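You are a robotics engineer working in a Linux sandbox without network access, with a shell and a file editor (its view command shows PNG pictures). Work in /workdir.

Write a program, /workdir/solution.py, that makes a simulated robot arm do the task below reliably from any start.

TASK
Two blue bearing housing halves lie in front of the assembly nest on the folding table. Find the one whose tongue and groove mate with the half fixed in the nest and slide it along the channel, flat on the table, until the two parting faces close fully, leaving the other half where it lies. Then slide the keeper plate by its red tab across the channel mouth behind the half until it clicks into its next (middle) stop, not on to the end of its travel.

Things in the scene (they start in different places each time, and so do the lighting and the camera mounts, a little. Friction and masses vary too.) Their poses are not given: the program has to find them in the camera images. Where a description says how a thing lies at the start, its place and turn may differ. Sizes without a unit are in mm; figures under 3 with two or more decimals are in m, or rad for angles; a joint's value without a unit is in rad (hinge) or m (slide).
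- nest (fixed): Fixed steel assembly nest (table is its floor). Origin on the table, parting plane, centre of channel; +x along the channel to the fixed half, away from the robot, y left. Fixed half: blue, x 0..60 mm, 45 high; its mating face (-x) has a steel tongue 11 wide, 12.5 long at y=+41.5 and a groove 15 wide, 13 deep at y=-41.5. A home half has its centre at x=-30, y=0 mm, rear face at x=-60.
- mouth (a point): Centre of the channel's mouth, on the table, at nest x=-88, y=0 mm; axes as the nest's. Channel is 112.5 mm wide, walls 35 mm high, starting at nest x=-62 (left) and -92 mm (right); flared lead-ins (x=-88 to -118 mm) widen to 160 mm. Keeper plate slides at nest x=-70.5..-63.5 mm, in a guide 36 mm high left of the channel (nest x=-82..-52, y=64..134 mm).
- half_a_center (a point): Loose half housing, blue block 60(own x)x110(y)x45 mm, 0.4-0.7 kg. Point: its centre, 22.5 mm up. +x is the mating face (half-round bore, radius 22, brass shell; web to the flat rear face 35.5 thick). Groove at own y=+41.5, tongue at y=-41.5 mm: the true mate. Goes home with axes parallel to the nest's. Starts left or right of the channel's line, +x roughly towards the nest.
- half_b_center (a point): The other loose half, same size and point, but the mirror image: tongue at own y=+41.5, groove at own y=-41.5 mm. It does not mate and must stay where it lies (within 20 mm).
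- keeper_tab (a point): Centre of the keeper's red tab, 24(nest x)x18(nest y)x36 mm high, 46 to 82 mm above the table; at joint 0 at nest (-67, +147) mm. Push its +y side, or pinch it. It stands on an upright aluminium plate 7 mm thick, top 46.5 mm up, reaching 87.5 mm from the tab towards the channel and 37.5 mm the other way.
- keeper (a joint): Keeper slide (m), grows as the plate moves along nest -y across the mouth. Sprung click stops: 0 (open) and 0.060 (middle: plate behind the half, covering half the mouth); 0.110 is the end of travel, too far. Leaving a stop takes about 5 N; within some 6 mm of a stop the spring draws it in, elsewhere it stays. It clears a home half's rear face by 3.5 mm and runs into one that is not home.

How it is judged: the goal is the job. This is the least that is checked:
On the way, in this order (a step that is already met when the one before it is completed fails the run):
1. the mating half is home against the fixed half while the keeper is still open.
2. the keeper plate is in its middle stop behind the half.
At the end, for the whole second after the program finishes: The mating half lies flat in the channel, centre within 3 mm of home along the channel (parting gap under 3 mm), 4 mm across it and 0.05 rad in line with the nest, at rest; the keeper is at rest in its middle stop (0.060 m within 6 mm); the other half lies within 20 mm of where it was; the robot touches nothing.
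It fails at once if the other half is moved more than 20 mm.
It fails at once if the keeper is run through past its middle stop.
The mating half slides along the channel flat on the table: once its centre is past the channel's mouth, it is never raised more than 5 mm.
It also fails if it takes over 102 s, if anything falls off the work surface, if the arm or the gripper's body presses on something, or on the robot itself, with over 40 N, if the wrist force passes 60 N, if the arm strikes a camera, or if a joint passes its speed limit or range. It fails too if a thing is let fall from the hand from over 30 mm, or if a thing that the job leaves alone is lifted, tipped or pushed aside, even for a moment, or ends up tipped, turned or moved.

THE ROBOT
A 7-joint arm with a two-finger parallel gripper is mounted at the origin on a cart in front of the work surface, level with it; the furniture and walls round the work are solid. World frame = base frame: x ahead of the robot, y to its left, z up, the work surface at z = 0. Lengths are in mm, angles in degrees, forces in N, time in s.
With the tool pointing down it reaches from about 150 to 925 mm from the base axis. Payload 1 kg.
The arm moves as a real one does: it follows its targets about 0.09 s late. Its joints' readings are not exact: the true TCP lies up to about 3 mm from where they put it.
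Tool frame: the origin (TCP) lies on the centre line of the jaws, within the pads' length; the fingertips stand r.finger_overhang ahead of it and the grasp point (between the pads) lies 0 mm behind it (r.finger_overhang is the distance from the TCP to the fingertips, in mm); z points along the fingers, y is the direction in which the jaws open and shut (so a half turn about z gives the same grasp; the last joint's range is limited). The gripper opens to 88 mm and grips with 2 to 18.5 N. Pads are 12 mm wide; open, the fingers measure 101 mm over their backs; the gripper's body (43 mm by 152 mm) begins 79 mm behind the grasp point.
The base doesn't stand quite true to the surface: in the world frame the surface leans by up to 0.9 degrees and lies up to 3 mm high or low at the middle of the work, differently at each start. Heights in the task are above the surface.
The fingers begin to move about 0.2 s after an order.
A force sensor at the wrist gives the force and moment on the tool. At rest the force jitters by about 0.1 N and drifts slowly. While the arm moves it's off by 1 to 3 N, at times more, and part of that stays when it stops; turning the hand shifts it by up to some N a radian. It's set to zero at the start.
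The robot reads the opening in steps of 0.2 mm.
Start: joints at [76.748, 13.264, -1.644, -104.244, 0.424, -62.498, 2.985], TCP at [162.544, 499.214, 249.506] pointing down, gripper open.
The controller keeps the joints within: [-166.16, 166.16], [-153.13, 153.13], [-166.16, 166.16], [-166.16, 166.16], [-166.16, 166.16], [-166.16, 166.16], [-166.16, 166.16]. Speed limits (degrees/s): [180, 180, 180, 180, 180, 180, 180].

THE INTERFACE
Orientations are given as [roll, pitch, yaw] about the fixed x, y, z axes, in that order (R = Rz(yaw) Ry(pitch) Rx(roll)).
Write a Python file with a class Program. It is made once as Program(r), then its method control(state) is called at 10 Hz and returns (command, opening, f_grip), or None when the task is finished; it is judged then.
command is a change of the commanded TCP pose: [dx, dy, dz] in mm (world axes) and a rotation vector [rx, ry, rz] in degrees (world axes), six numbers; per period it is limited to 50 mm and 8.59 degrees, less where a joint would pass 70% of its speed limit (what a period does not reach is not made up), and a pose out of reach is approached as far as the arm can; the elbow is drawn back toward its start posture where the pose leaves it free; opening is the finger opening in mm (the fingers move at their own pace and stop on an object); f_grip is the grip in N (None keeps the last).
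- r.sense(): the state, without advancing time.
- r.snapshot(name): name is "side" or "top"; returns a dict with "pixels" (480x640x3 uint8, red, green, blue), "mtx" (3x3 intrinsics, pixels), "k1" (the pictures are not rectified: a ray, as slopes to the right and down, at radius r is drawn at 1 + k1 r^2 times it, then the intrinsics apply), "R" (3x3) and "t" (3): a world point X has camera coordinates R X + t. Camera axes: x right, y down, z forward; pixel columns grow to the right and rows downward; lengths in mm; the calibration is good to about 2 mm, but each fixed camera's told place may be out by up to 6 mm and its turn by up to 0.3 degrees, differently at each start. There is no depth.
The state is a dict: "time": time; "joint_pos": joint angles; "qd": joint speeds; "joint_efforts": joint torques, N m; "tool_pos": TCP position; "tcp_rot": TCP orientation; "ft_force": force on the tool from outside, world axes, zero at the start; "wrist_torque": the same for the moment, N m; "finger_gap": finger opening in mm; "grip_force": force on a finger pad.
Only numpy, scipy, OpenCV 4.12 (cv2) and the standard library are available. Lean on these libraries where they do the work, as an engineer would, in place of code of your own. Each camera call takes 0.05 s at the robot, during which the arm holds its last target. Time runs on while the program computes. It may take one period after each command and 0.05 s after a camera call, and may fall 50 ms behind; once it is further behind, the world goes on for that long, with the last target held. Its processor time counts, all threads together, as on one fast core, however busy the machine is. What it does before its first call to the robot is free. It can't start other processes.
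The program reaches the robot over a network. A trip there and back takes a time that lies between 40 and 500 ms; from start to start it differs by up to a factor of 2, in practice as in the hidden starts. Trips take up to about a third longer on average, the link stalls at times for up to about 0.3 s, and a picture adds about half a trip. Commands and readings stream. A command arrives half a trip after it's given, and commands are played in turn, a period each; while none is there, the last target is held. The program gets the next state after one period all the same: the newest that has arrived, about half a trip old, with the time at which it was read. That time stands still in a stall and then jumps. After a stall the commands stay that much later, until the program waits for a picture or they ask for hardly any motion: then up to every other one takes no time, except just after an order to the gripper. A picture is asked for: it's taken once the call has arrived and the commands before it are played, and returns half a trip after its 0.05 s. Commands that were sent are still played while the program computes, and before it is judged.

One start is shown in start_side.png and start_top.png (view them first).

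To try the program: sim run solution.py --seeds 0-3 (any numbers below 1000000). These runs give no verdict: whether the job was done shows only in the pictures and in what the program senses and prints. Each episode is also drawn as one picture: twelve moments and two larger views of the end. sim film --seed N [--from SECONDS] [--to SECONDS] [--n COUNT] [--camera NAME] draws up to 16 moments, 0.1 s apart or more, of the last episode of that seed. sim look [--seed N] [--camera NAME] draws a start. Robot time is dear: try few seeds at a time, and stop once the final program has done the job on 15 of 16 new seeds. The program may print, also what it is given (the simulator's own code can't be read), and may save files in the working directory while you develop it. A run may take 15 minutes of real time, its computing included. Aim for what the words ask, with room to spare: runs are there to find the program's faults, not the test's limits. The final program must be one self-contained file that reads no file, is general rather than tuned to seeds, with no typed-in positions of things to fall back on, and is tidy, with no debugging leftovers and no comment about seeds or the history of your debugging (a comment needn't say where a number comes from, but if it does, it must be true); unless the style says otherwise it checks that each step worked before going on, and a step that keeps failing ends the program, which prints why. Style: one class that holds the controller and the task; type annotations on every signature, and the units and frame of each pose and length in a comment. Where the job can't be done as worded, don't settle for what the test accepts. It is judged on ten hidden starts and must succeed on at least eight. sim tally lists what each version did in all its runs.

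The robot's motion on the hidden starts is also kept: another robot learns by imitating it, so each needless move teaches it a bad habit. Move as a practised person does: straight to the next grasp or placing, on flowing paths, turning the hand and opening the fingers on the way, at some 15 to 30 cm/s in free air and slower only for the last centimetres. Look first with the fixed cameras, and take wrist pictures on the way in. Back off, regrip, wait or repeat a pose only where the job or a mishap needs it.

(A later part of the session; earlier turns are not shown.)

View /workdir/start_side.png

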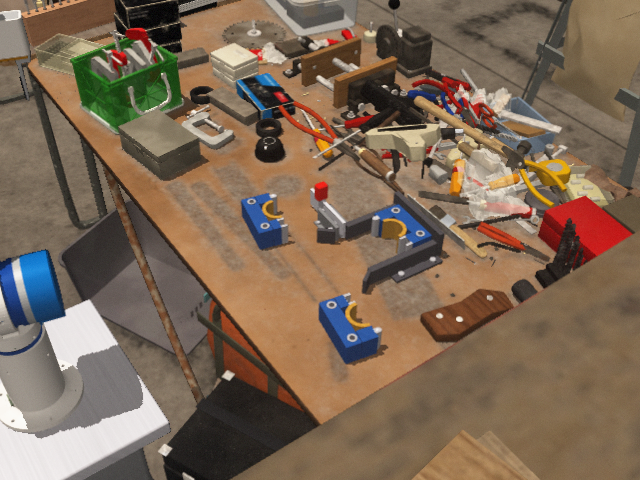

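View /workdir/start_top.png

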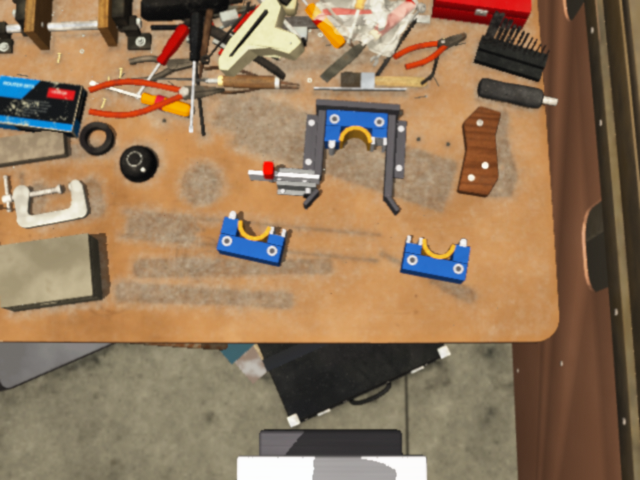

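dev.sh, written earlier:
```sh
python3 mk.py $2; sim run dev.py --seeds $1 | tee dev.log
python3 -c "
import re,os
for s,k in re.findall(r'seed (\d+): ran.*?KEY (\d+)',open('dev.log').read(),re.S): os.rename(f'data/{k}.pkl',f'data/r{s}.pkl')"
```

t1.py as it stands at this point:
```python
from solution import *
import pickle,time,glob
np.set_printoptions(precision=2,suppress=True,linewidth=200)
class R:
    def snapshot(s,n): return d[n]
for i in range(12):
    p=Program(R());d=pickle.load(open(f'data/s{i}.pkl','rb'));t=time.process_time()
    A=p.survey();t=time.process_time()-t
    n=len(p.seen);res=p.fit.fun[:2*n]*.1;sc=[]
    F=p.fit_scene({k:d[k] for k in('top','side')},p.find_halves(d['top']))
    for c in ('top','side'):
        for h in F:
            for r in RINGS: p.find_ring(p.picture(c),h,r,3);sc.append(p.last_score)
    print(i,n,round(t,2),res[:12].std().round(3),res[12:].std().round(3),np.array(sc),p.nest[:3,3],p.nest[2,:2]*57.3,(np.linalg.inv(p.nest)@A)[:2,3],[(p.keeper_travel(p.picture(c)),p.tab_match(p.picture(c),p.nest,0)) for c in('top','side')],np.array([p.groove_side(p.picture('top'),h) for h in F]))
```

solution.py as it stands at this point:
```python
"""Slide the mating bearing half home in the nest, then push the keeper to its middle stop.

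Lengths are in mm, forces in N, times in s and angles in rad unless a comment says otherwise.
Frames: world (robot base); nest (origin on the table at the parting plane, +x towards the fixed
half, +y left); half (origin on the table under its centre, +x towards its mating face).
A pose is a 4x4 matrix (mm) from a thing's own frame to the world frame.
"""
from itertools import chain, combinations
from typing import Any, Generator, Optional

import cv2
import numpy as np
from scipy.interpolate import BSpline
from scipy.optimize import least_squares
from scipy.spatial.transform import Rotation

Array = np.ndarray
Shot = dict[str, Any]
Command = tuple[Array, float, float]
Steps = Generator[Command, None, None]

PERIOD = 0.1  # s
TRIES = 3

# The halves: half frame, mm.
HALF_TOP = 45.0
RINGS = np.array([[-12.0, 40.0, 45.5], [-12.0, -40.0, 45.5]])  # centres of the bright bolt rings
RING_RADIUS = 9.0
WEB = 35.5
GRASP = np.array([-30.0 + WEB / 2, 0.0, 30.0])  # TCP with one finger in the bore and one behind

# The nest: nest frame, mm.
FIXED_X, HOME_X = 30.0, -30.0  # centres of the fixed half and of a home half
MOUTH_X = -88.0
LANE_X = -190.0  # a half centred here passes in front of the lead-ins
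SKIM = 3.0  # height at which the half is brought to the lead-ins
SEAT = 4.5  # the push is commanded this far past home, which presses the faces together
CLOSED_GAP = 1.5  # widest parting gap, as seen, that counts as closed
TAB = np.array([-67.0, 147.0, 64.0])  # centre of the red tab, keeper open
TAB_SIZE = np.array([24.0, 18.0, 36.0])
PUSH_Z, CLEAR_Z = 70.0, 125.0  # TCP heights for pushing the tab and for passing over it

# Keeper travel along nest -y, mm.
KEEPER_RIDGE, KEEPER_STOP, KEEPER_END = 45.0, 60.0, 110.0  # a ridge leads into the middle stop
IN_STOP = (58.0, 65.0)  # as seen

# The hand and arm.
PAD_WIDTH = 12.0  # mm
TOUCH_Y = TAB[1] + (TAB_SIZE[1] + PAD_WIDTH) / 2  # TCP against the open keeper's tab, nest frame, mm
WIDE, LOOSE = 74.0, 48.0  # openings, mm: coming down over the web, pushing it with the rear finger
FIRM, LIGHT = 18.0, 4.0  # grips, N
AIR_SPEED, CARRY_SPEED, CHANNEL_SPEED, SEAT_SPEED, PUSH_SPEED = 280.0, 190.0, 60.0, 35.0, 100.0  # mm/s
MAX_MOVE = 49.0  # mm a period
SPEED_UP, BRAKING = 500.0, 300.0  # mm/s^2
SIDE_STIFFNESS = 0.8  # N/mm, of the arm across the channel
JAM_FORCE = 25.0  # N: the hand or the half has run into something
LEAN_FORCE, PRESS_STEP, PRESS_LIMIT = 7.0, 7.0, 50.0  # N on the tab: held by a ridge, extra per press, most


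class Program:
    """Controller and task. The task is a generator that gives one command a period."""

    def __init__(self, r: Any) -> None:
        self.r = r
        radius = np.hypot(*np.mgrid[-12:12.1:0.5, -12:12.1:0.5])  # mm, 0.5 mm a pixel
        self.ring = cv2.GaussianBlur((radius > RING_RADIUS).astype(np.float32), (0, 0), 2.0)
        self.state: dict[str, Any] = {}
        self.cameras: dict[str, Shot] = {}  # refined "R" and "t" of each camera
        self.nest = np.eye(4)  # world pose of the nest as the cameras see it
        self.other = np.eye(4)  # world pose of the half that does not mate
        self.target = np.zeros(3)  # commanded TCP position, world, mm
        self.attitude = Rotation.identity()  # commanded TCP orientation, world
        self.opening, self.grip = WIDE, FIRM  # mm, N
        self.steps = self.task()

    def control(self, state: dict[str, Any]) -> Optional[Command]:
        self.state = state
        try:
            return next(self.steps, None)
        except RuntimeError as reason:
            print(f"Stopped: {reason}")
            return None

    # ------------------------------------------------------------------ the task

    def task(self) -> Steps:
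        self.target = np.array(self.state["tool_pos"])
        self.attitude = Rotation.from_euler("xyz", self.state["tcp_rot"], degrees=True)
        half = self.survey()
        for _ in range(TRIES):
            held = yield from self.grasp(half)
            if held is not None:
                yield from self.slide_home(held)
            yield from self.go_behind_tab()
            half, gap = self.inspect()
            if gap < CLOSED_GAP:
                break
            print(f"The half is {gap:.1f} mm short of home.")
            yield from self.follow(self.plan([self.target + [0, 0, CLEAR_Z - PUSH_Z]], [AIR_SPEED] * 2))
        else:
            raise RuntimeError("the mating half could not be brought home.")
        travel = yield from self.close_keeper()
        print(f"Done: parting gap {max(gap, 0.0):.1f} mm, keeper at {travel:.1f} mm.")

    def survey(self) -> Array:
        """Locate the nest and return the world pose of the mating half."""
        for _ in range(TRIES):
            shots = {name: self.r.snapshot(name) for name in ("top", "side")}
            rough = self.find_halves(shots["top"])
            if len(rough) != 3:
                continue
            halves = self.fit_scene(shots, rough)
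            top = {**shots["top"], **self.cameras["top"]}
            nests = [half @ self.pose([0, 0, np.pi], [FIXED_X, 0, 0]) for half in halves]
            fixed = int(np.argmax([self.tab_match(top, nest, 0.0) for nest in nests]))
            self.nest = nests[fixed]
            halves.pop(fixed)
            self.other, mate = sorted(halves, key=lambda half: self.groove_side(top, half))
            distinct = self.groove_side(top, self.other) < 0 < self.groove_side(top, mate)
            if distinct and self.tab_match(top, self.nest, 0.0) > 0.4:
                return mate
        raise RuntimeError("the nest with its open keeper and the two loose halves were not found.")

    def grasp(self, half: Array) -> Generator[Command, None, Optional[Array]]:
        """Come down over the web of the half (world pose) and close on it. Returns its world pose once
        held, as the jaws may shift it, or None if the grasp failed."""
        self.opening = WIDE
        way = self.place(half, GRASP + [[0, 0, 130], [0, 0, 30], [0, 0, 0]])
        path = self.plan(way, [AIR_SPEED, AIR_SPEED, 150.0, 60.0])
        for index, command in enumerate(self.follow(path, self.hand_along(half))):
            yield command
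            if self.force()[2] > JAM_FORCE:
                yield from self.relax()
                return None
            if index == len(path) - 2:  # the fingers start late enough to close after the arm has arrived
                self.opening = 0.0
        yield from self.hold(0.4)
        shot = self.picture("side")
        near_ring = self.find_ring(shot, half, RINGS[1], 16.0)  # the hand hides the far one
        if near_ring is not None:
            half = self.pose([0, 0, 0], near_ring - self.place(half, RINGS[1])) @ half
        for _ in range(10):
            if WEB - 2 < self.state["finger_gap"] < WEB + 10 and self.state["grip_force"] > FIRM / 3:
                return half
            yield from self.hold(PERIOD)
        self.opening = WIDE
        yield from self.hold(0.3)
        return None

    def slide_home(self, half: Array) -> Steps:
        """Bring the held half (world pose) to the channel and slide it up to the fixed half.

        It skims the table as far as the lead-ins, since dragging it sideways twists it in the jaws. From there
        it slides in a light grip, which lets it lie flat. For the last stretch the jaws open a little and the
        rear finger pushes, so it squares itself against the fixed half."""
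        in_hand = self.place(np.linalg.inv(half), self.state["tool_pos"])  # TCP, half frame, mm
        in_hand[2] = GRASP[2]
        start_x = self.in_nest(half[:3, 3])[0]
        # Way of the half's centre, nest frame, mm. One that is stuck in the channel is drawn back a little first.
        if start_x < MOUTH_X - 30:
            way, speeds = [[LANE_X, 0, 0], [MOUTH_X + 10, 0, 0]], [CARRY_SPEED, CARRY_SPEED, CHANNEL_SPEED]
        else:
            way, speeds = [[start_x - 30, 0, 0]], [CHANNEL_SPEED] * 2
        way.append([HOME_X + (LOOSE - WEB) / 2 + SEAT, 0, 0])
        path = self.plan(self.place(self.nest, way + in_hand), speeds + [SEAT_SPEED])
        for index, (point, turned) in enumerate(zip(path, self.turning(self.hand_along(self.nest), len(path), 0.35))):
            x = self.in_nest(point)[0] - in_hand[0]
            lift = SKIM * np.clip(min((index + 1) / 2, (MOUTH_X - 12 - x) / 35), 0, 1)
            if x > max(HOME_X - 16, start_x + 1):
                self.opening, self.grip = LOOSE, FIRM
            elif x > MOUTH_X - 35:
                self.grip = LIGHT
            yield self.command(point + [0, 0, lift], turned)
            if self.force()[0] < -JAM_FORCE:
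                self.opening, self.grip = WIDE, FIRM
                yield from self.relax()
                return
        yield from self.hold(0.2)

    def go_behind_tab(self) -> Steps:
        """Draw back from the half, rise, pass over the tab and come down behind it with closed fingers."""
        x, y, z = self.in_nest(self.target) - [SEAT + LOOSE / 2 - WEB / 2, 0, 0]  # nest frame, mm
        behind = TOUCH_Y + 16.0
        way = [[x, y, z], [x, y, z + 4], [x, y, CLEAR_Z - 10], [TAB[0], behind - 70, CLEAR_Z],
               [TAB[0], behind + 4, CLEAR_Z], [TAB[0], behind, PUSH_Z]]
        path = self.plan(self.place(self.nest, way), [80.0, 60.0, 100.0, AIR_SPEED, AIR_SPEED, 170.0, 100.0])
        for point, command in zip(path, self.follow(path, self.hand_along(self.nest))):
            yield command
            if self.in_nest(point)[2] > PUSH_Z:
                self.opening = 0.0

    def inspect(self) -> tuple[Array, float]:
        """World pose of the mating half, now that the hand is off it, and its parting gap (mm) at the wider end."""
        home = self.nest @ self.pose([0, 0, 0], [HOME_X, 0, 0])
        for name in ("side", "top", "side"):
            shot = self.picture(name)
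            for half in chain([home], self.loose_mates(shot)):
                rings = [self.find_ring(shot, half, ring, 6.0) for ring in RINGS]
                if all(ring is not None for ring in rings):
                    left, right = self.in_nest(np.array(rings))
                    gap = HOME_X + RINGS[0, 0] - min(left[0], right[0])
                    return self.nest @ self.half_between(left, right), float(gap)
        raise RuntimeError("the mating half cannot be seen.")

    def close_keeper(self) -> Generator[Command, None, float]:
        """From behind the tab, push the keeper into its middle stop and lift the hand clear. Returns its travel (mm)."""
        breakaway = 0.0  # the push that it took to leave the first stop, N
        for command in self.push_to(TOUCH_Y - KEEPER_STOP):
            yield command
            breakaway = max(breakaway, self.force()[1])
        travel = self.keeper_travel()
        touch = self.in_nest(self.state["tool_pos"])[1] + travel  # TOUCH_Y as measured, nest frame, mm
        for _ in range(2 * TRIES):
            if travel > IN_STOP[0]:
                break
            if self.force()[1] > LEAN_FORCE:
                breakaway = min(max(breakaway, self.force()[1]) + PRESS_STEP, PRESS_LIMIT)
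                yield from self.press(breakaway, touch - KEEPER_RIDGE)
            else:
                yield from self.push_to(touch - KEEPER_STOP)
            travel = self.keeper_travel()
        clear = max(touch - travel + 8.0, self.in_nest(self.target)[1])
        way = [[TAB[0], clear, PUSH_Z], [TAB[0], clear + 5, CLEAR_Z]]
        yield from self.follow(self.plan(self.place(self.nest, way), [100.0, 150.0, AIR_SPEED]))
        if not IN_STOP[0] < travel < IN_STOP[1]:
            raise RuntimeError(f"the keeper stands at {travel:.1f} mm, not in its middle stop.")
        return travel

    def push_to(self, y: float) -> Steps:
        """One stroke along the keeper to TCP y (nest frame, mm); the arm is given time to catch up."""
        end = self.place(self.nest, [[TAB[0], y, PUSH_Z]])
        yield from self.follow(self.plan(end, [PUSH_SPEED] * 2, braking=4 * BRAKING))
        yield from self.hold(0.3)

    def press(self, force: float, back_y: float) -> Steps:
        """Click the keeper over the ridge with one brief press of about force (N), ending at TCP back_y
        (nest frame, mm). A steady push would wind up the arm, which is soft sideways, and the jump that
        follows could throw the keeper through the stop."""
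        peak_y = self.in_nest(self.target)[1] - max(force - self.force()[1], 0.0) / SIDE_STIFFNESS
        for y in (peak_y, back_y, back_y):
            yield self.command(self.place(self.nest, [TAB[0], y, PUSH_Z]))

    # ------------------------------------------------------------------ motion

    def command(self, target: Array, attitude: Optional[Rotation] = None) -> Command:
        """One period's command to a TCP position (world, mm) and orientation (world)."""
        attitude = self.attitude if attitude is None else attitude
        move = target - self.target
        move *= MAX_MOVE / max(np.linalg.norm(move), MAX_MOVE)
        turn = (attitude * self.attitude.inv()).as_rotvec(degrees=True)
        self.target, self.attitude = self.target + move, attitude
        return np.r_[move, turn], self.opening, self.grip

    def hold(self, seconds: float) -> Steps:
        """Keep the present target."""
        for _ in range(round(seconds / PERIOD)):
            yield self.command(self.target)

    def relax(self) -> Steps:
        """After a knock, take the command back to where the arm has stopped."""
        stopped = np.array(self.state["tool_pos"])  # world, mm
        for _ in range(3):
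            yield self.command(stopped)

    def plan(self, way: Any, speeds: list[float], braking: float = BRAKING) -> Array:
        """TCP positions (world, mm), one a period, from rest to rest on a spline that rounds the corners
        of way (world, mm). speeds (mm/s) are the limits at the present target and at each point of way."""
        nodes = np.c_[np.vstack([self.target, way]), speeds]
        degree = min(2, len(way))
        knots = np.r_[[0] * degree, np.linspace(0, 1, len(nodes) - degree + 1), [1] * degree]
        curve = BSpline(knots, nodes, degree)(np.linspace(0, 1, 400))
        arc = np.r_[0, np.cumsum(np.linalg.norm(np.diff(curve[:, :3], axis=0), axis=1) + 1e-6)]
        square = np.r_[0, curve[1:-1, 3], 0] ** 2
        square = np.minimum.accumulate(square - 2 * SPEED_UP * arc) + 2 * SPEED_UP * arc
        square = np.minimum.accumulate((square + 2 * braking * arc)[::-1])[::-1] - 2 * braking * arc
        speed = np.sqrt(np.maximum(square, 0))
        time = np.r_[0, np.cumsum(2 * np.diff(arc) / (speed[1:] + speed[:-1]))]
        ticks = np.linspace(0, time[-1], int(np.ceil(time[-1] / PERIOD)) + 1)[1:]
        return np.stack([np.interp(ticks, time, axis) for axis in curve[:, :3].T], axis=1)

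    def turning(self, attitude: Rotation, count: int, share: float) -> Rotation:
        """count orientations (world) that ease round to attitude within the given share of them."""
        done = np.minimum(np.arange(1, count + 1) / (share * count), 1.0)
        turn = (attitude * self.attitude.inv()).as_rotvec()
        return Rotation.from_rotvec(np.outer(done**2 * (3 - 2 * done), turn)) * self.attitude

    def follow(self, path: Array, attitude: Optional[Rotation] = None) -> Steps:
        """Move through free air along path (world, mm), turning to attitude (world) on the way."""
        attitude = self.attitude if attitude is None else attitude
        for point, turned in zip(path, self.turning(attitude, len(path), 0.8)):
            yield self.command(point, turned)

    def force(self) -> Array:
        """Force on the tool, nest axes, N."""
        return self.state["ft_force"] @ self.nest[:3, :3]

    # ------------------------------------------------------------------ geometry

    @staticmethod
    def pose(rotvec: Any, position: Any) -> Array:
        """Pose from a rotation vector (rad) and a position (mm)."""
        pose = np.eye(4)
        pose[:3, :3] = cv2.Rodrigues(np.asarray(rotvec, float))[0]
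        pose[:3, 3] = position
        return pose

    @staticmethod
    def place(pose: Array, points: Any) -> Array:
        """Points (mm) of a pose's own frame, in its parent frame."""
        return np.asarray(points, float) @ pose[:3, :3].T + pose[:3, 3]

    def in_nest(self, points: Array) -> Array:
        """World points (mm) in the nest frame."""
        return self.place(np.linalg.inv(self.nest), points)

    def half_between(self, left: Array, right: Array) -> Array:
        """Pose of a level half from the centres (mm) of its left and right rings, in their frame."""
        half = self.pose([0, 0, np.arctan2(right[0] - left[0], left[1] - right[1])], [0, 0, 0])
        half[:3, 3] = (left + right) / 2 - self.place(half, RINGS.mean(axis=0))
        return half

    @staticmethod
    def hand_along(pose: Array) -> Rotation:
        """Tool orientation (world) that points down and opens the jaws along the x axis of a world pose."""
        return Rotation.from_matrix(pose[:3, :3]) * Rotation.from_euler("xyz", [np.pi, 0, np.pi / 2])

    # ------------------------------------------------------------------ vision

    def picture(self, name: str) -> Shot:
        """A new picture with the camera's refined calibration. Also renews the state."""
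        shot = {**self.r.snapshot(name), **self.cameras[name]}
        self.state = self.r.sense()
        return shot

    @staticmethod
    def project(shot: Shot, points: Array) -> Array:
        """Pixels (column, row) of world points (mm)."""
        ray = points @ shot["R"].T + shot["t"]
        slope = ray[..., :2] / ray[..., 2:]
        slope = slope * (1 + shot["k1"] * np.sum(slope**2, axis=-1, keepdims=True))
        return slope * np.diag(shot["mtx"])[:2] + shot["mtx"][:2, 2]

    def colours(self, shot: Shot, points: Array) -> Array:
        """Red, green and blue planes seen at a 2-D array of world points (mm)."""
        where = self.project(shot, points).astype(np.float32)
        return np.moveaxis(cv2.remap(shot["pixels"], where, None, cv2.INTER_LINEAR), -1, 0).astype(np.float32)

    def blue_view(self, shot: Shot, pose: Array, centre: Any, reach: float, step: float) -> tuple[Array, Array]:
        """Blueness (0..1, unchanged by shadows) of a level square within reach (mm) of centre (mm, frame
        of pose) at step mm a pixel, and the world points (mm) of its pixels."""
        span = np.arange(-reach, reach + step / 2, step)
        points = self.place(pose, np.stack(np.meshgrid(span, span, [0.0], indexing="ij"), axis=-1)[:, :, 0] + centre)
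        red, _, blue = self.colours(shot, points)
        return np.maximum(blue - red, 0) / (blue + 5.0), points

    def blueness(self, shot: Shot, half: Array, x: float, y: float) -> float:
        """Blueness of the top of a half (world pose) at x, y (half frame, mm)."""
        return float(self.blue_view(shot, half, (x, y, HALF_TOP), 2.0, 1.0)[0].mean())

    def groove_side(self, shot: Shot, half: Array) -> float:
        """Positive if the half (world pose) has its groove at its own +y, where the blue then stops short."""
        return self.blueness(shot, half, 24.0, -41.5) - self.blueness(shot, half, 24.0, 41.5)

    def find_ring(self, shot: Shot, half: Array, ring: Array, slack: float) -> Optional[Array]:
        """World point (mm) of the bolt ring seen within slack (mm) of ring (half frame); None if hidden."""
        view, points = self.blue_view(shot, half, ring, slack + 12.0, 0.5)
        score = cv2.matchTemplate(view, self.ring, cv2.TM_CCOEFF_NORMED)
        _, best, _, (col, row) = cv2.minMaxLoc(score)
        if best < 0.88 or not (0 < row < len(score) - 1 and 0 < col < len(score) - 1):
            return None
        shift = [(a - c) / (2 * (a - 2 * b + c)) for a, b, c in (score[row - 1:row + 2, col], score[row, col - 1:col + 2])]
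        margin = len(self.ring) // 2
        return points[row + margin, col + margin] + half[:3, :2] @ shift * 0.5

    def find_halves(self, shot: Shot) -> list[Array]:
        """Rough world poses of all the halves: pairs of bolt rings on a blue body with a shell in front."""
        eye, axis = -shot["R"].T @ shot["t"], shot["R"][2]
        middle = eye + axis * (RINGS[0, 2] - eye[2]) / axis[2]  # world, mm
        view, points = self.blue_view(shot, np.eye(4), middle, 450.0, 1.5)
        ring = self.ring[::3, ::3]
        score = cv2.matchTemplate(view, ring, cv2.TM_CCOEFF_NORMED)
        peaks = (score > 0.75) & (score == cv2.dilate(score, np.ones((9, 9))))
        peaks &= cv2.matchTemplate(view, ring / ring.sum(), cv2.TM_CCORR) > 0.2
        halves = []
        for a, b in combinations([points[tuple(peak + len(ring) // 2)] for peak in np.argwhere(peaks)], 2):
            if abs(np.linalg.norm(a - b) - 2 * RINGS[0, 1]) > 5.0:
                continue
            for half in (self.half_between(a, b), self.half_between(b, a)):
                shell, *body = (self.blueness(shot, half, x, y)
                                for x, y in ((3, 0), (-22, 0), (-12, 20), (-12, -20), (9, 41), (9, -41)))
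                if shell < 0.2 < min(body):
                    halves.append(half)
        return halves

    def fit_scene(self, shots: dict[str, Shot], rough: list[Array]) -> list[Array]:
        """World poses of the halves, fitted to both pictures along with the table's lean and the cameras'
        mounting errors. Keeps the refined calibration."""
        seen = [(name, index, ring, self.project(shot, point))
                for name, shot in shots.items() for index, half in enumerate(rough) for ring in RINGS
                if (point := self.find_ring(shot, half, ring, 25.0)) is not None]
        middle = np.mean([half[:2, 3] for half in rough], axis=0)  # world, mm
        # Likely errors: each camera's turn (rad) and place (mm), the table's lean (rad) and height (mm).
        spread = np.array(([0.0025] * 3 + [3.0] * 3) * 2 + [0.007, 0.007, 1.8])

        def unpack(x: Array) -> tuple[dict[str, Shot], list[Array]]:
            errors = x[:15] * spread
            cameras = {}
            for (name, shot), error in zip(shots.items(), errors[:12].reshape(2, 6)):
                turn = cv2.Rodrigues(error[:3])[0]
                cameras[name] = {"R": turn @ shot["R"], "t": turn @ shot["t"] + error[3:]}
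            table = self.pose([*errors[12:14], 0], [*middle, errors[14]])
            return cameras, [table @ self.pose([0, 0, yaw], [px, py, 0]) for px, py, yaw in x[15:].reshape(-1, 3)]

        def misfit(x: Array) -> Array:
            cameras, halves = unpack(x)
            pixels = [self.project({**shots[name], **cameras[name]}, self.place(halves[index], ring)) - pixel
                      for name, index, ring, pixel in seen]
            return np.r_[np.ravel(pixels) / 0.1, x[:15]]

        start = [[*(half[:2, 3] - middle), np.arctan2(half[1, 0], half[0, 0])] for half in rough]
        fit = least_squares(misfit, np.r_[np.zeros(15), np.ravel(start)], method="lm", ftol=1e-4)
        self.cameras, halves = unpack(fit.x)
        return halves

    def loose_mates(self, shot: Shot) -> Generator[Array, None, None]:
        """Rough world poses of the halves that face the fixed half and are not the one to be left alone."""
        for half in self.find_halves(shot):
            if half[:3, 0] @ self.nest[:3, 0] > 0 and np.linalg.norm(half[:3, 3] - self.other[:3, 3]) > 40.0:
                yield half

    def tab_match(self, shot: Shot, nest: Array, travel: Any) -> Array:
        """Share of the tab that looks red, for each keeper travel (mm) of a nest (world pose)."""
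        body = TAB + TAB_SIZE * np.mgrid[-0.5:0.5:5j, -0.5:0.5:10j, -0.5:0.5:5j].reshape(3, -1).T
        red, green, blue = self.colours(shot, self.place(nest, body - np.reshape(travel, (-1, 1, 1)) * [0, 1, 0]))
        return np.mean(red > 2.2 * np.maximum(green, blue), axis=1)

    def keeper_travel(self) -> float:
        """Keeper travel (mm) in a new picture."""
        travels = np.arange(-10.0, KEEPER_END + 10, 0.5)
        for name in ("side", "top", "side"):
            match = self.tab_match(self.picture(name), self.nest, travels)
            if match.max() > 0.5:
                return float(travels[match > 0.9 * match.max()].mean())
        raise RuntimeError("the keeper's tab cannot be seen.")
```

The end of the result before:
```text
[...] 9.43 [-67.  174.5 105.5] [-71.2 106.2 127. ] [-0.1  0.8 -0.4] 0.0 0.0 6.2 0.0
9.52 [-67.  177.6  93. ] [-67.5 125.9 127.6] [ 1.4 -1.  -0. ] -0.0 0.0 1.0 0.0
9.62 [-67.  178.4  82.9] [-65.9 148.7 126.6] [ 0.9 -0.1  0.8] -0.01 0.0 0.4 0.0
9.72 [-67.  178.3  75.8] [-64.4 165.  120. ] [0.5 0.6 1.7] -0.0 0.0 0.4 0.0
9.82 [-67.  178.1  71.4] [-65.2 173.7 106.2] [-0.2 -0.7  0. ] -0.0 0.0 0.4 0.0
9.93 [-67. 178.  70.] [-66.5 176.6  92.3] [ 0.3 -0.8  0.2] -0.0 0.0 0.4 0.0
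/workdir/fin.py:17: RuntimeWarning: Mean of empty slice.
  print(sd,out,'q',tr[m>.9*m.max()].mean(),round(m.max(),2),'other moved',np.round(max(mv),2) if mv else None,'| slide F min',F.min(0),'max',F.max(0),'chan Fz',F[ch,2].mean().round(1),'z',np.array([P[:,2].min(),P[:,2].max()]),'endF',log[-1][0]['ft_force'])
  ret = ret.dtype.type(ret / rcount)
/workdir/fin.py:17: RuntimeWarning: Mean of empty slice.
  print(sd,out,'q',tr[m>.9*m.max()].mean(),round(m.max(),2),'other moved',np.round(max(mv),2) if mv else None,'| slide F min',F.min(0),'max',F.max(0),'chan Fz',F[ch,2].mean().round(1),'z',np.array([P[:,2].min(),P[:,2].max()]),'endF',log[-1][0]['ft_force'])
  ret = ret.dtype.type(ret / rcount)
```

```bash
cd /workdir; python3 -c "
import pickle,cv2,numpy as np
from solution import *
p=Program(None);rows=[]
for sd in (4,5):
  log,pics,N,cams=pickle.load(open(f'data/r{sd}.pkl','rb'));T=[]
  for i in (2,3,-2):
    sh={**pics[i][2],**cams[pics[i][0]]};uv=p.project(sh,p.place(N,[-90,0,30] if i!=2 else [-190,160*(1 if sd==5 else -1),30])).astype(int)
    T.append(cv2.resize((255*(sh['pixels'][uv[1]-60:uv[1]+60,uv[0]-75:uv[0]+75,::-1]/255)**.7).astype('uint8'),None,fx=4,fy=4,interpolation=cv2.INTER_CUBIC))
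  rows.append(np.hstack(T))
cv2.imwrite('z1.png',np.vstack(rows))"
```

View /workdir/z1.png

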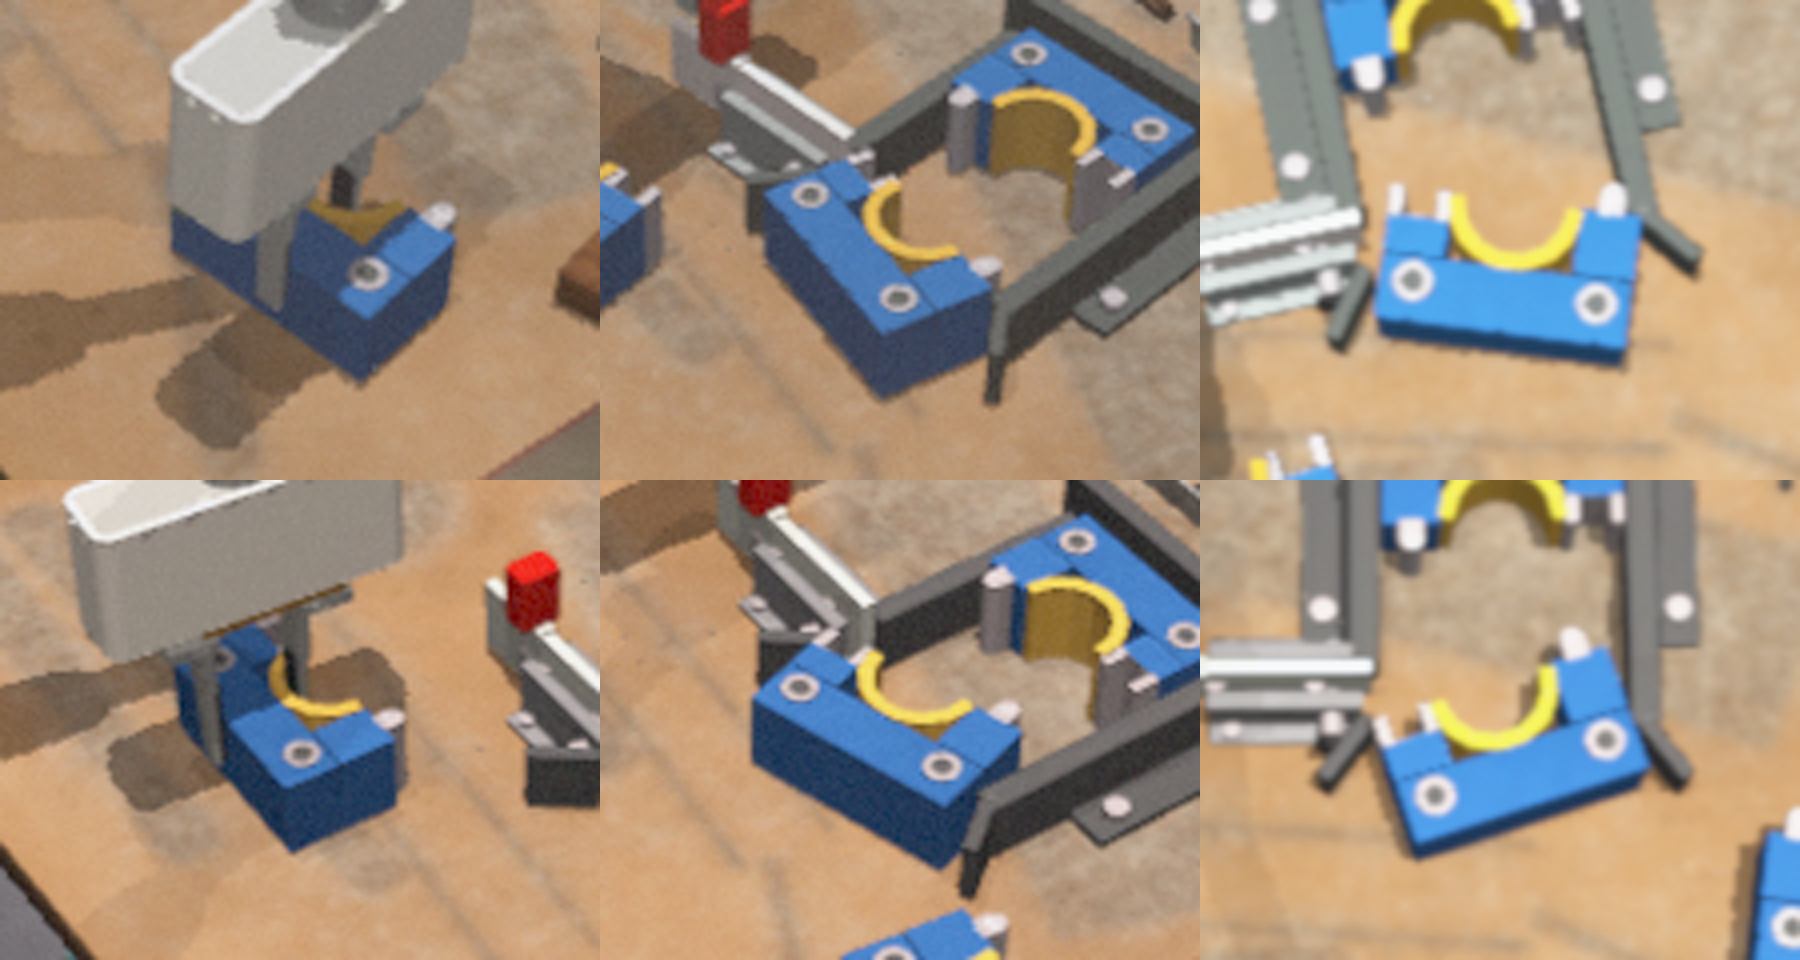

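```bash
cd /workdir; (cat f_t.py; cat <<'E'
    def task(s):
        s.target = np.array(s.state["tool_pos"])
        s.attitude = Rotation.from_euler("xyz", s.state["tcp_rot"], degrees=True)
        half=yield from s.grasp(s.survey())
        ih=s.place(np.linalg.inv(half), s.state["tool_pos"]);ih[2]=30
        path=s.plan(s.place(s.nest,np.array([[-195,0,0],[-155,0,0]])+ih),[190]*3);n=len(path)
        for i,(p,t) in enumerate(zip(path,s.turning(s.hand_along(s.nest),n,.7))):
            yield s.command(p+[0,0,3*min(1,(i+1)/2,(n-i-2)/3)],t)
        yield from s.hold(.2)
        s.picture('side');print('tcp-ih',s.in_nest(s.state['tool_pos'])-ih,s.force(),'gap',s.state['finger_gap']);s.picture('top')
        s.opening=70.
        yield from s.hold(.4)
        yield from s.follow(s.plan([s.target+[0,0,100],s.target+[0,150,150]],[250]*3))
        sh=s.picture('side');H=s.nest@s.pose([0,0,0],[-155,0,0])
        h=s.half_between(*s.in_nest(np.array([s.find_ring(sh,H,r,10) for r in RINGS])))
        print('truth',h[:2,3],'yaw',np.degrees(np.arctan2(h[1,0],h[0,0])).round(2),'held ring',s.in_nest(s.find_ring({**s.pics[3][2],**s.cameras['side']},H,RINGS[1],10))-RINGS[1])
E
) > f_s.py
t(){ sed "s/DD/$2/" f_s.py > f_k.py; bash dev.sh $1 f_k.py | grep -E "held|tcp|Err|Stop"; }; t 4 "[6,-7,3]"; t 5 "[-6,7,-3]";t 7 "[-6,-6,0]"; t 8-10 "[0,0,0]"
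python3 -c "
import pickle,cv2,numpy as np
from solution import *
p=Program(None);rows=[[],[]]
for sd in (4,5,7,8,9,10):
  log,pics,N,cams=pickle.load(open(f'data/r{sd}.pkl','rb'))
  for k,i in enumerate((3,4)):
    sh={**pics[i][2],**cams[pics[i][0]]};uv=p.project(sh,p.place(N,[-150,0,30])).astype(int)
    rows[k].append(cv2.resize((255*(sh['pixels'][uv[1]-50:uv[1]+50,uv[0]-50:uv[0]+50,::-1]/255)**.7).astype('uint8'),None,fx=3,fy=3,interpolation=cv2.INTER_CUBIC))
  print(sd,np.mean([s['wrist_torque']@N[:3,:3] for s,c,o in log if s['ft_force'][2]<-3 and s['grip_force']>10],0).round(3))
cv2.imwrite('z1.png',np.vstack([np.hstack(r) for r in rows]))"
```

View /workdir/z1.png

```text
    held 5.5 [0.31 0.21] gap 38.0
    tcp-ih [-154.87    0.41   -0.93] [-2.06  1.42 -0.53] gap 38.0
    truth [-155.     -0.84] yaw -0.01 held ring [-155.04    0.5     0.  ]
    held 4.6 [-5.04 -0.68] gap 37.2
    tcp-ih [-156.85    0.18   -0.17] [-7.56  1.56  8.91] gap 37.2
    truth [-159.24    1.68] yaw 3.74 held ring [-156.6     0.97    0.  ]
    held 4.7 [-7.67  0.41] gap 36.6
    tcp-ih [-156.96    0.42   -0.02] [-7.69  2.74 12.04] gap 36.6
    truth [-155.92    1.74] yaw -1.59 held ring [-157.03    2.12   -0.  ]
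    held 4.6 [-0.24  0.38] gap 36.4
    tcp-ih [-156.1     0.33   -0.49] [-6.33  0.75  5.52] gap 36.4
    truth [-156.      0.09] yaw -0.28 held ring [-156.08    0.26   -0.  ]
    held 4.4 [0.32 0.01] gap 38.0
    tcp-ih [-156.81    0.58    0.31] [-8.71  2.54 16.66] gap 38.0
    truth [-156.14    0.84] yaw -0.25 held ring [-156.68    0.91   -0.  ]
    held 4.7 [-1.11 -0.19] gap 37.6
    tcp-ih [-156.21   -0.22   -0.24] [-7.92 -0.27 12.01] gap 37.6
    truth [-157.15   -0.01] yaw 0.68 held ring [-156.77   -0.13    0.  ]
4 [-0.035  0.03   0.   ]
5 [0.047 0.042 0.006]
7 [-0.017 -0.009 -0.   ]
8 [0.009 0.005 0.008]
9 [ 0.028  0.037 -0.006]
10 [0.043 0.036 0.002]
```

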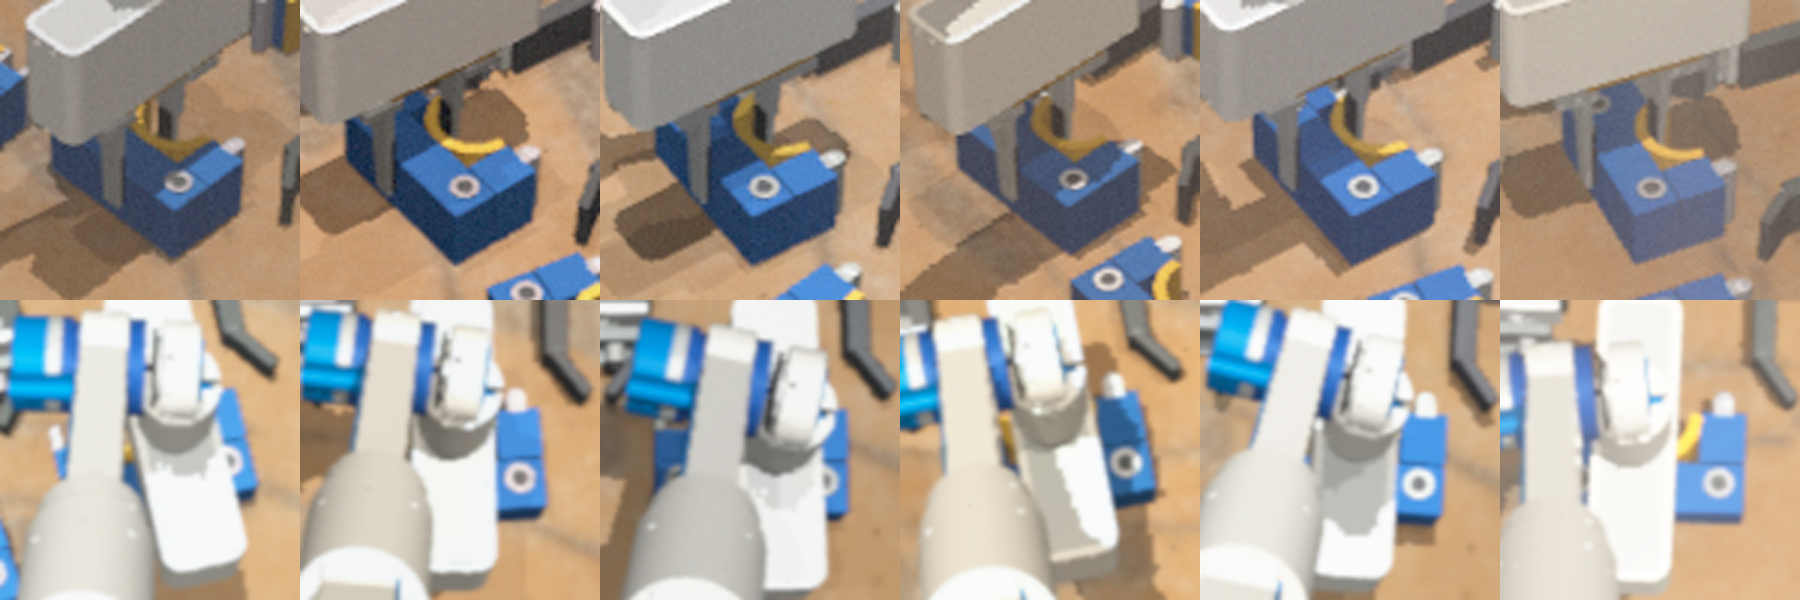

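```bash
cd /workdir; cat > e1.py <<'E'
from solution import *
import pickle
np.set_printoptions(precision=2,suppress=True,linewidth=220)
p=Program(None)
def edge(shot,half,pts,n,reach=10.):
    eye=p.place(np.linalg.inv(half),-shot['R'].T@shot['t'])
    pts=pts.copy();pts[:,2]=0 if (eye-pts[0])@n>0 else 45
    span=np.arange(-reach,reach+.1,.25)
    r,g,b=p.colours(shot,p.place(half,pts[:,None]+span[:,None]*n))
    c=(b-r)/(b+r+5);out=[]
    for pt,row in zip(pts,c):
        k=np.flatnonzero(row>.15)
        if len(k)==0 or k[-1]>len(span)-12 or k[-1]<10: continue
        k=k[-1];w=row[k-8:k+12];hi,lo=w[:2].mean(),w[-2:].mean()
        if hi<.25 or lo>-.1: continue
        out.append((pt,n,span[k-8]+.25*(((w-lo)/(hi-lo)).sum()-.5)))
    return out
def fit(shot,half,yr):
    xs=np.arange(-26,27,2.);ys=np.arange(-51,yr,2.)
    a=edge(shot,half,np.c_[xs,xs*0-55,xs*0],np.array([0,-1.,0]));b=edge(shot,half,np.c_[ys*0-30,ys,ys*0],np.array([-1.,0,0]))
    A=np.array([[n[0],n[1],np.radians(pt[0]*n[1]-pt[1]*n[0])] for pt,n,o in a+b]);y=np.array([o for _,_,o in a+b])
    f=least_squares(lambda x:A@x-y,np.zeros(3),loss='cauchy',f_scale=.3)
    return f.x,len(a),len(b),f.fun.std().round(2)
for sd in (4,5,7,8,9,10):
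    log,pics,N,cams=pickle.load(open(f'data/r{sd}.pkl','rb'));p.nest=N
    sh=lambda i:{**pics[i][2],**cams[pics[i][0]]};H=N@p.pose([0,0,0],[-155,0,0])
    h=p.half_between(*p.in_nest(np.array([p.find_ring(sh(5),H,r,10) for r in RINGS])))
    r=p.find_ring(sh(4),H,RINGS[1],10)
    print(sd,'truth',np.r_[h[0,3]+155,h[1,3],np.degrees(np.arctan2(h[1,0],h[0,0]))],'released side',fit(sh(5),H,40)[0],'\n    held top',fit(sh(4),H,-36),'side',fit(sh(3),H,40),'topring',None if r is None else p.in_nest(r)-RINGS[1]+[155,0,0])
E
python3 e1.py
```

```text
4 truth [-0.   -0.84 -0.01] released side [1.64 0.83 0.03] 
    held top (array([ 1.54,  0.6 , -0.18]), 27, 3, np.float64(0.2)) side (array([1.39, 1.83, 0.09]), 19, 37, np.float64(0.27)) topring None
5 truth [-4.24  1.68  3.74] released side [-1.72  4.56  3.66] 
    held top (array([-2.05,  2.36,  3.48]), 27, 8, np.float64(0.19)) side (array([-1.89,  4.53,  3.87]), 27, 38, np.float64(0.39)) topring [-1.69  1.27  0.  ]
7 truth [-0.92  1.74 -1.59] released side [ 1.1   3.7  -1.68] 
    held top (array([ 1.19,  1.94, -1.54]), 27, 4, np.float64(0.36)) side (array([ 0.66,  3.7 , -1.26]), 27, 38, np.float64(0.39)) topring None
Traceback (most recent call last):
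  File "/workdir/e1.py", line 29, in <module>
    print(sd,'truth',np.r_[h[0,3]+155,h[1,3],np.degrees(np.arctan2(h[1,0],h[0,0]))],'released side',fit(sh(5),H,40)[0],'\n    held top',fit(sh(4),H,-36),'side',fit(sh(3),H,40),'topring',None if r is None else p.in_nest(r)-RINGS[1]+[155,0,0])
                                                                                                    ~~~^^^^^^^^^^^^
  File "/workdir/e1.py", line 22, in fit
    f=least_squares(lambda x:A@x-y,np.zeros(3),loss='cauchy',f_scale=.3)
  File "/workdir/e1.py", line 22, in <lambda>
    f=least_squares(lambda x:A@x-y,np.zeros(3),loss='cauchy',f_scale=.3)
                             ~^~
ValueError: matmul: Input operand 1 has a mismatch in its core dimension 0, with gufunc signature (n?,k),(k,m?)->(n?,m?) (size 3 is different from 0)
```

```bash
cd /workdir; python3 - <<'E'
s=open('e1.py').read()
a=s.index('    c=(b-r)');b=s.index('    return out')
s=s[:a]+'''    out=[]
    for pt,red,blue in zip(pts,r,b):
        k=np.flatnonzero(blue>1.25*red+5)
        if len(k)==0 or not 14<=k[-1]<len(span)-18: continue
        w=slice(k[-1]-14,k[-1]+18);red,blue=red[w],blue[w]
        tint=blue[-4:].sum()/red[-4:].sum()
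        if tint>.88: continue
        v=blue-tint*red
        out.append((pt,n,span[w.start]+.25*(v.sum()/v[:4].mean()-.5)))
'''+s[b:]
s=s.replace('reach=10.','reach=16.').replace("    f=least","    if not len(y): return None,0\n    f=least")
open('e1.py','w').write(s)
E
python3 e1.py; cat >> e1.py <<'E'
print()
class R:
    def snapshot(s,n): return d[n]
E_=[]
for i in range(12):
    p=Program(R());d=pickle.load(open(f'data/s{i}.pkl','rb'));A=p.survey();top={**d['top'],**p.cameras['top']}
    for h in (A,p.other): E_.append(np.r_[h[1,3],fit(top,h,-36)[0]])
E_=np.array(E_);print(E_[np.argsort(E_[:,0])])
E
python3 e1.py | tail -24
```

```text
4 truth [-0.   -0.84 -0.01] released side [ 1.11  0.26 -0.16] 
    held top (array([ 1.36,  0.53, -0.17]), 27, 3, np.float64(0.17)) side (array([ 0.97,  1.38, -0.03]), 27, 46, np.float64(0.27)) topring None
5 truth [-4.24  1.68  3.74] released side [-2.7   3.58  3.71] 
    held top (array([-2.66,  2.29,  3.42]), 27, 8, np.float64(0.19)) side (array([-2.87,  3.57,  3.93]), 27, 43, np.float64(1.51)) topring [-1.69  1.27  0.  ]
7 truth [-0.92  1.74 -1.59] released side [ 0.29  3.   -1.6 ] 
    held top (array([ 2.25,  1.91, -1.78]), 27, 4, np.float64(0.23)) side (array([-0.01,  2.96, -1.3 ]), 27, 45, np.float64(0.36)) topring None
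8 truth [-1.    0.09 -0.28] released side [ 0.91  1.5  -0.19] 
    held top (array([ 0.16, -0.06, -0.28]), 27, 8, np.float64(0.23)) side (array([ 0.5 ,  1.54, -0.2 ]), 27, 40, np.float64(0.54)) topring [-1.22 -0.43  0.  ]
9 truth [-1.14  0.84 -0.25] released side [-0.18  1.92 -0.14] 
    held top (array([-0.31,  1.26, -0.47]), 27, 8, np.float64(0.17)) side (array([-0.69,  2.06, -0.12]), 27, 39, np.float64(0.33)) topring [-1.69  0.83  0.  ]
10 truth [-2.15 -0.01  0.68] released side [-0.98  2.54  1.1 ] 
    held top (array([-0.61,  0.24,  0.71]), 27, 8, np.float64(0.13)) side (array([-1.17,  2.31,  0.92]), 17, 38, np.float64(3.93)) topring [-1.68 -0.12  0.  ]
[[-240.16    2.96    0.46   -0.65]
 [-234.62    2.75    0.41   -0.61]
 [-233.67    1.88    0.27   -0.74]
 [-217.63    2.02    0.28   -0.51]
 [-202.51    1.97    0.41   -0.39]
 [-200.77    1.6     0.4    -0.24]
 [-187.5     2.23    0.46   -0.37]
 [-154.86    2.42    0.24   -0.36]
 [-146.18    2.44    0.16   -0.49]
 [-118.98    2.65    0.4    -0.77]
 [-109.25    1.86    0.12   -0.77]
 [ -86.77    4.39    0.38    0.09]
 [  81.33    3.08    1.06   -0.34]
 [  93.42    2.9     1.54   -0.19]
 [ 101.63    1.01    0.71   -0.29]
 [ 103.29    2.14    1.02   -0.46]
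 [ 112.09    2.18   -0.19   -0.48]
 [ 119.41    1.74    0.51   -0.26]
 [ 129.42    1.93    1.14   -0.33]
 [ 161.26    2.12    2.12   -0.11]
 [ 162.43    1.82    0.72   -0.21]
 [ 194.32    1.76    2.36    0.12]
 [ 212.06    0.99    1.01    0.28]
 [ 236.83    1.56    4.97    1.65]]
```

```bash
cd /workdir; python3 - <<'E'
s=open('solution.py').read()
def R(a,b):
    global s
    assert a in s,a
    s=s.replace(a,b)
R('FIRM, LIGHT = 18.0, 4.0  # grips, N','GRIP = 18.0  # N')
R('self.opening, self.grip = WIDE, FIRM  # mm, N','self.opening = WIDE  # mm')
R('self.opening, self.grip\n','self.opening, GRIP\n')
R('''MOUTH_X = -88.0
''','')
R('''SKIM = 3.0''','''LINE_UP_X = -155.0  # a half centred here stands just before the lead-ins
SKIM = 3.0''')
R('''HALF_TOP = 45.0
''','''HALF_REAR, HALF_SIDE, HALF_TOP = -30.0, 55.0, 45.0
''')
R('[-30.0 + WEB / 2,','[HALF_REAR + WEB / 2,')
R('''            held = yield from self.grasp(half)
            if held is not None:
                yield from self.slide_home(held)
''','''            if (yield from self.grasp(half)):
                yield from self.line_up(half)
                yield from self.slide_home(self.locate_held())
''')
a=s.index('    def grasp(');b=s.index('    def go_behind_tab')
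s=s[:a]+'''    def grasp(self, half: Array) -> Generator[Command, None, bool]:
        """Come down over the web of the half (world pose) and close on it. True if it is held."""
        self.opening = WIDE
        way = self.place(half, GRASP + [[0, 0, 130], [0, 0, 30], [0, 0, 0]])
        path = self.plan(way, [AIR_SPEED, AIR_SPEED, 150.0, 60.0])
        for index, command in enumerate(self.follow(path, self.hand_along(half))):
            yield command
            if self.force()[2] > JAM_FORCE:
                yield from self.relax()
                return False
            if index == len(path) - 2:  # the fingers start late enough to close after the arm has arrived
                self.opening = 0.0
        for _ in range(20):
            if WEB - 2 < self.state["finger_gap"] < WEB + 8 and self.state["grip_force"] > GRIP / 2:
                return True
            yield from self.hold(PERIOD)
        self.opening = WIDE
        yield from self.hold(0.6)
        return False

    def line_up(self, half: Array) -> Steps:
        """Take the held half (world pose) to just before the lead-ins and rest it there, square to the nest.
        It skims the table on the way, since dragging it sideways twists it in the jaws."""
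        x, y, _ = self.in_nest(half[:3, 3])
        if abs(y) > HALF_SIDE:
            way, speed = [[min(x, LANE_X), 0, 0], [LINE_UP_X, 0, 0]], CARRY_SPEED
        else:  # a new try: draw it straight back out of the channel
            way, speed = [[LINE_UP_X, 0, 0]], CHANNEL_SPEED
        path = self.plan(self.place(self.nest, way + GRASP), [speed] * (len(way) + 1))
        ticks = np.arange(1, len(path) + 1)
        path[:, 2] += np.interp(ticks, [0, 2, len(path) - 3, len(path)], [0, SKIM, SKIM, -0.7])
        yield from self.follow(path, self.hand_along(self.nest))
        yield from self.hold(PERIOD)

    def slide_home(self, half: Array) -> Steps:
        """Square the held half (world pose) to the channel and slide it up to the fixed half. For the last
        stretch the jaws ease off and the rear finger pushes, so that the faces close along their whole width."""
        in_hand = self.place(np.linalg.inv(half), self.state["tool_pos"])  # TCP, half frame, mm
        attitude = Rotation.from_matrix(self.nest[:3, :3] @ half[:3, :3].T) * self.attitude
        # Way of the half's centre, nest frame, mm; the small rise takes the hand's pressure off the table.
        way = np.array([[LINE_UP_X + 5, 0, 0.4], [LINE_UP_X + 20, 0, 0.4], [HOME_X - 30, 0, 0.2],
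                        [HOME_X + (LOOSE - WEB) / 2 + SEAT, 0, 0.2]])
        speeds = [SEAT_SPEED, SEAT_SPEED, CHANNEL_SPEED, CHANNEL_SPEED, SEAT_SPEED]
        path = self.plan(self.place(self.nest, way + in_hand), speeds)
        for point, command in zip(path, self.follow(path, attitude, turn_share=0.18)):
            yield command
            if self.force()[0] < -JAM_FORCE:
                self.opening = WIDE
                yield from self.relax()
                return
            if self.in_nest(point)[0] - in_hand[0] > HOME_X - 22:
                self.opening = LOOSE
        yield from self.hold(0.2)

'''+s[b:]
a=s.index('    def turning(');b=s.index('    def force(')
s=s[:a]+'''    def follow(self, path: Array, attitude: Optional[Rotation] = None, turn_share: float = 0.8) -> Steps:
        """Move the TCP along path (world, mm), easing round to attitude (world) over the first turn_share of it."""
        start = self.attitude
        turn = np.zeros(3) if attitude is None else (attitude * start.inv()).as_rotvec()
        for index, point in enumerate(path):
            done = min((index + 1) / (turn_share * len(path)), 1.0)
            yield self.command(point, Rotation.from_rotvec(turn * done**2 * (3 - 2 * done)) * start)

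'''+s[b:]
R('''    def loose_mates(''','''    def edge_skew(self, shot: Shot, half: Array) -> float:
        """Yaw (rad) of a half from its expected world pose, from the foot of its right side and of its rear face."""
        span = np.arange(-9.0, 9.0, 0.25)  # mm, outwards across an edge
        rows, shifts = [], []
        for middle, outward, reach in (((0, -HALF_SIDE, 0), (0, -1, 0), 26), ((HALF_REAR, 0, 0), (-1, 0, 0), 46)):
            along = np.arange(-reach, reach + 1.0)  # mm
            foot = middle + np.outer(along, np.cross([0, 0, 1], outward))
            red, _, blue = self.colours(shot, self.place(half, foot[:, None] + np.outer(span, outward)))
            for position, inside in zip(along, blue > 1.2 * red):
                if inside[0] and not inside[-1]:
                    rows.append([outward[0], outward[1], -position])
                    shifts.append(span[np.flatnonzero(inside)[-1]])
        if len(rows) < 40:
            return 0.0
        design = np.array(rows)
        return float(least_squares(lambda x: design @ x - shifts, np.zeros(3), loss="soft_l1", f_scale=0.3).x[2])

    def locate_held(self) -> Array:
        """World pose of the half at the line-up. The jaws may have shifted and turned it as they closed."""
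        half = self.nest @ self.pose([0, 0, 0], [LINE_UP_X, 0, 0])
        for _ in range(TRIES):
            shot = self.picture("side")
            ring = self.find_ring(shot, half, RINGS[1], 18.0)  # the hand hides the far one
            if ring is not None:
                half[:3, 3] += ring - self.place(half, RINGS[1])
                half = half @ self.pose([0, 0, self.edge_skew(shot, half)], [0, 0, 0])
                half[:3, 3] += ring - self.place(half, RINGS[1])
                return half
        raise RuntimeError("the held half cannot be seen in front of the channel.")

    def loose_mates(''')
open('solution.py','w').write(s)
E
cat > e2.py <<'E'
from solution import *
import pickle
np.set_printoptions(precision=2,suppress=True,linewidth=220)
for sd in (4,5,7,8,9,10):
    p=Program(None);log,pics,N,cams=pickle.load(open(f'data/r{sd}.pkl','rb'));p.nest=N;o=[]
    for i in (3,5):
        p.picture=lambda n:{**pics[i][2],**cams[pics[i][0]]};h=np.linalg.inv(N)@p.locate_held();o.append(np.r_[h[:2,3],np.degrees(np.arctan2(h[1,0],h[0,0]))])
    h=p.half_between(*p.in_nest(np.array([p.find_ring(p.picture(0),N@p.pose([0,0,0],[-155,0,0]),r,10) for r in RINGS])))
    print(sd,'held',o[0],'released',o[1],'rings',np.r_[h[:2,3],np.degrees(np.arctan2(h[1,0],h[0,0]))])
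E
python3 e2.py
```

```text
4 held [-155.15    0.53    0.16] released [-154.98   -0.94   -0.04] rings [-155.     -0.84   -0.01]
5 held [-159.28    1.68    3.8 ] released [-159.18    1.66    3.66] rings [-159.24    1.68    3.74]
7 held [-155.84    1.75   -1.71] released [-155.81    1.72   -1.74] rings [-155.92    1.74   -1.59]
8 held [-155.73    0.15   -0.5 ] released [-156.1     0.06   -0.13] rings [-156.      0.09   -0.28]
9 held [-156.41    0.83   -0.4 ] released [-156.07    0.78   -0.36] rings [-156.14    0.84   -0.25]
10 held [-157.16   -0.01    0.56] released [-157.47    0.09    1.14] rings [-157.15   -0.01    0.68]
```

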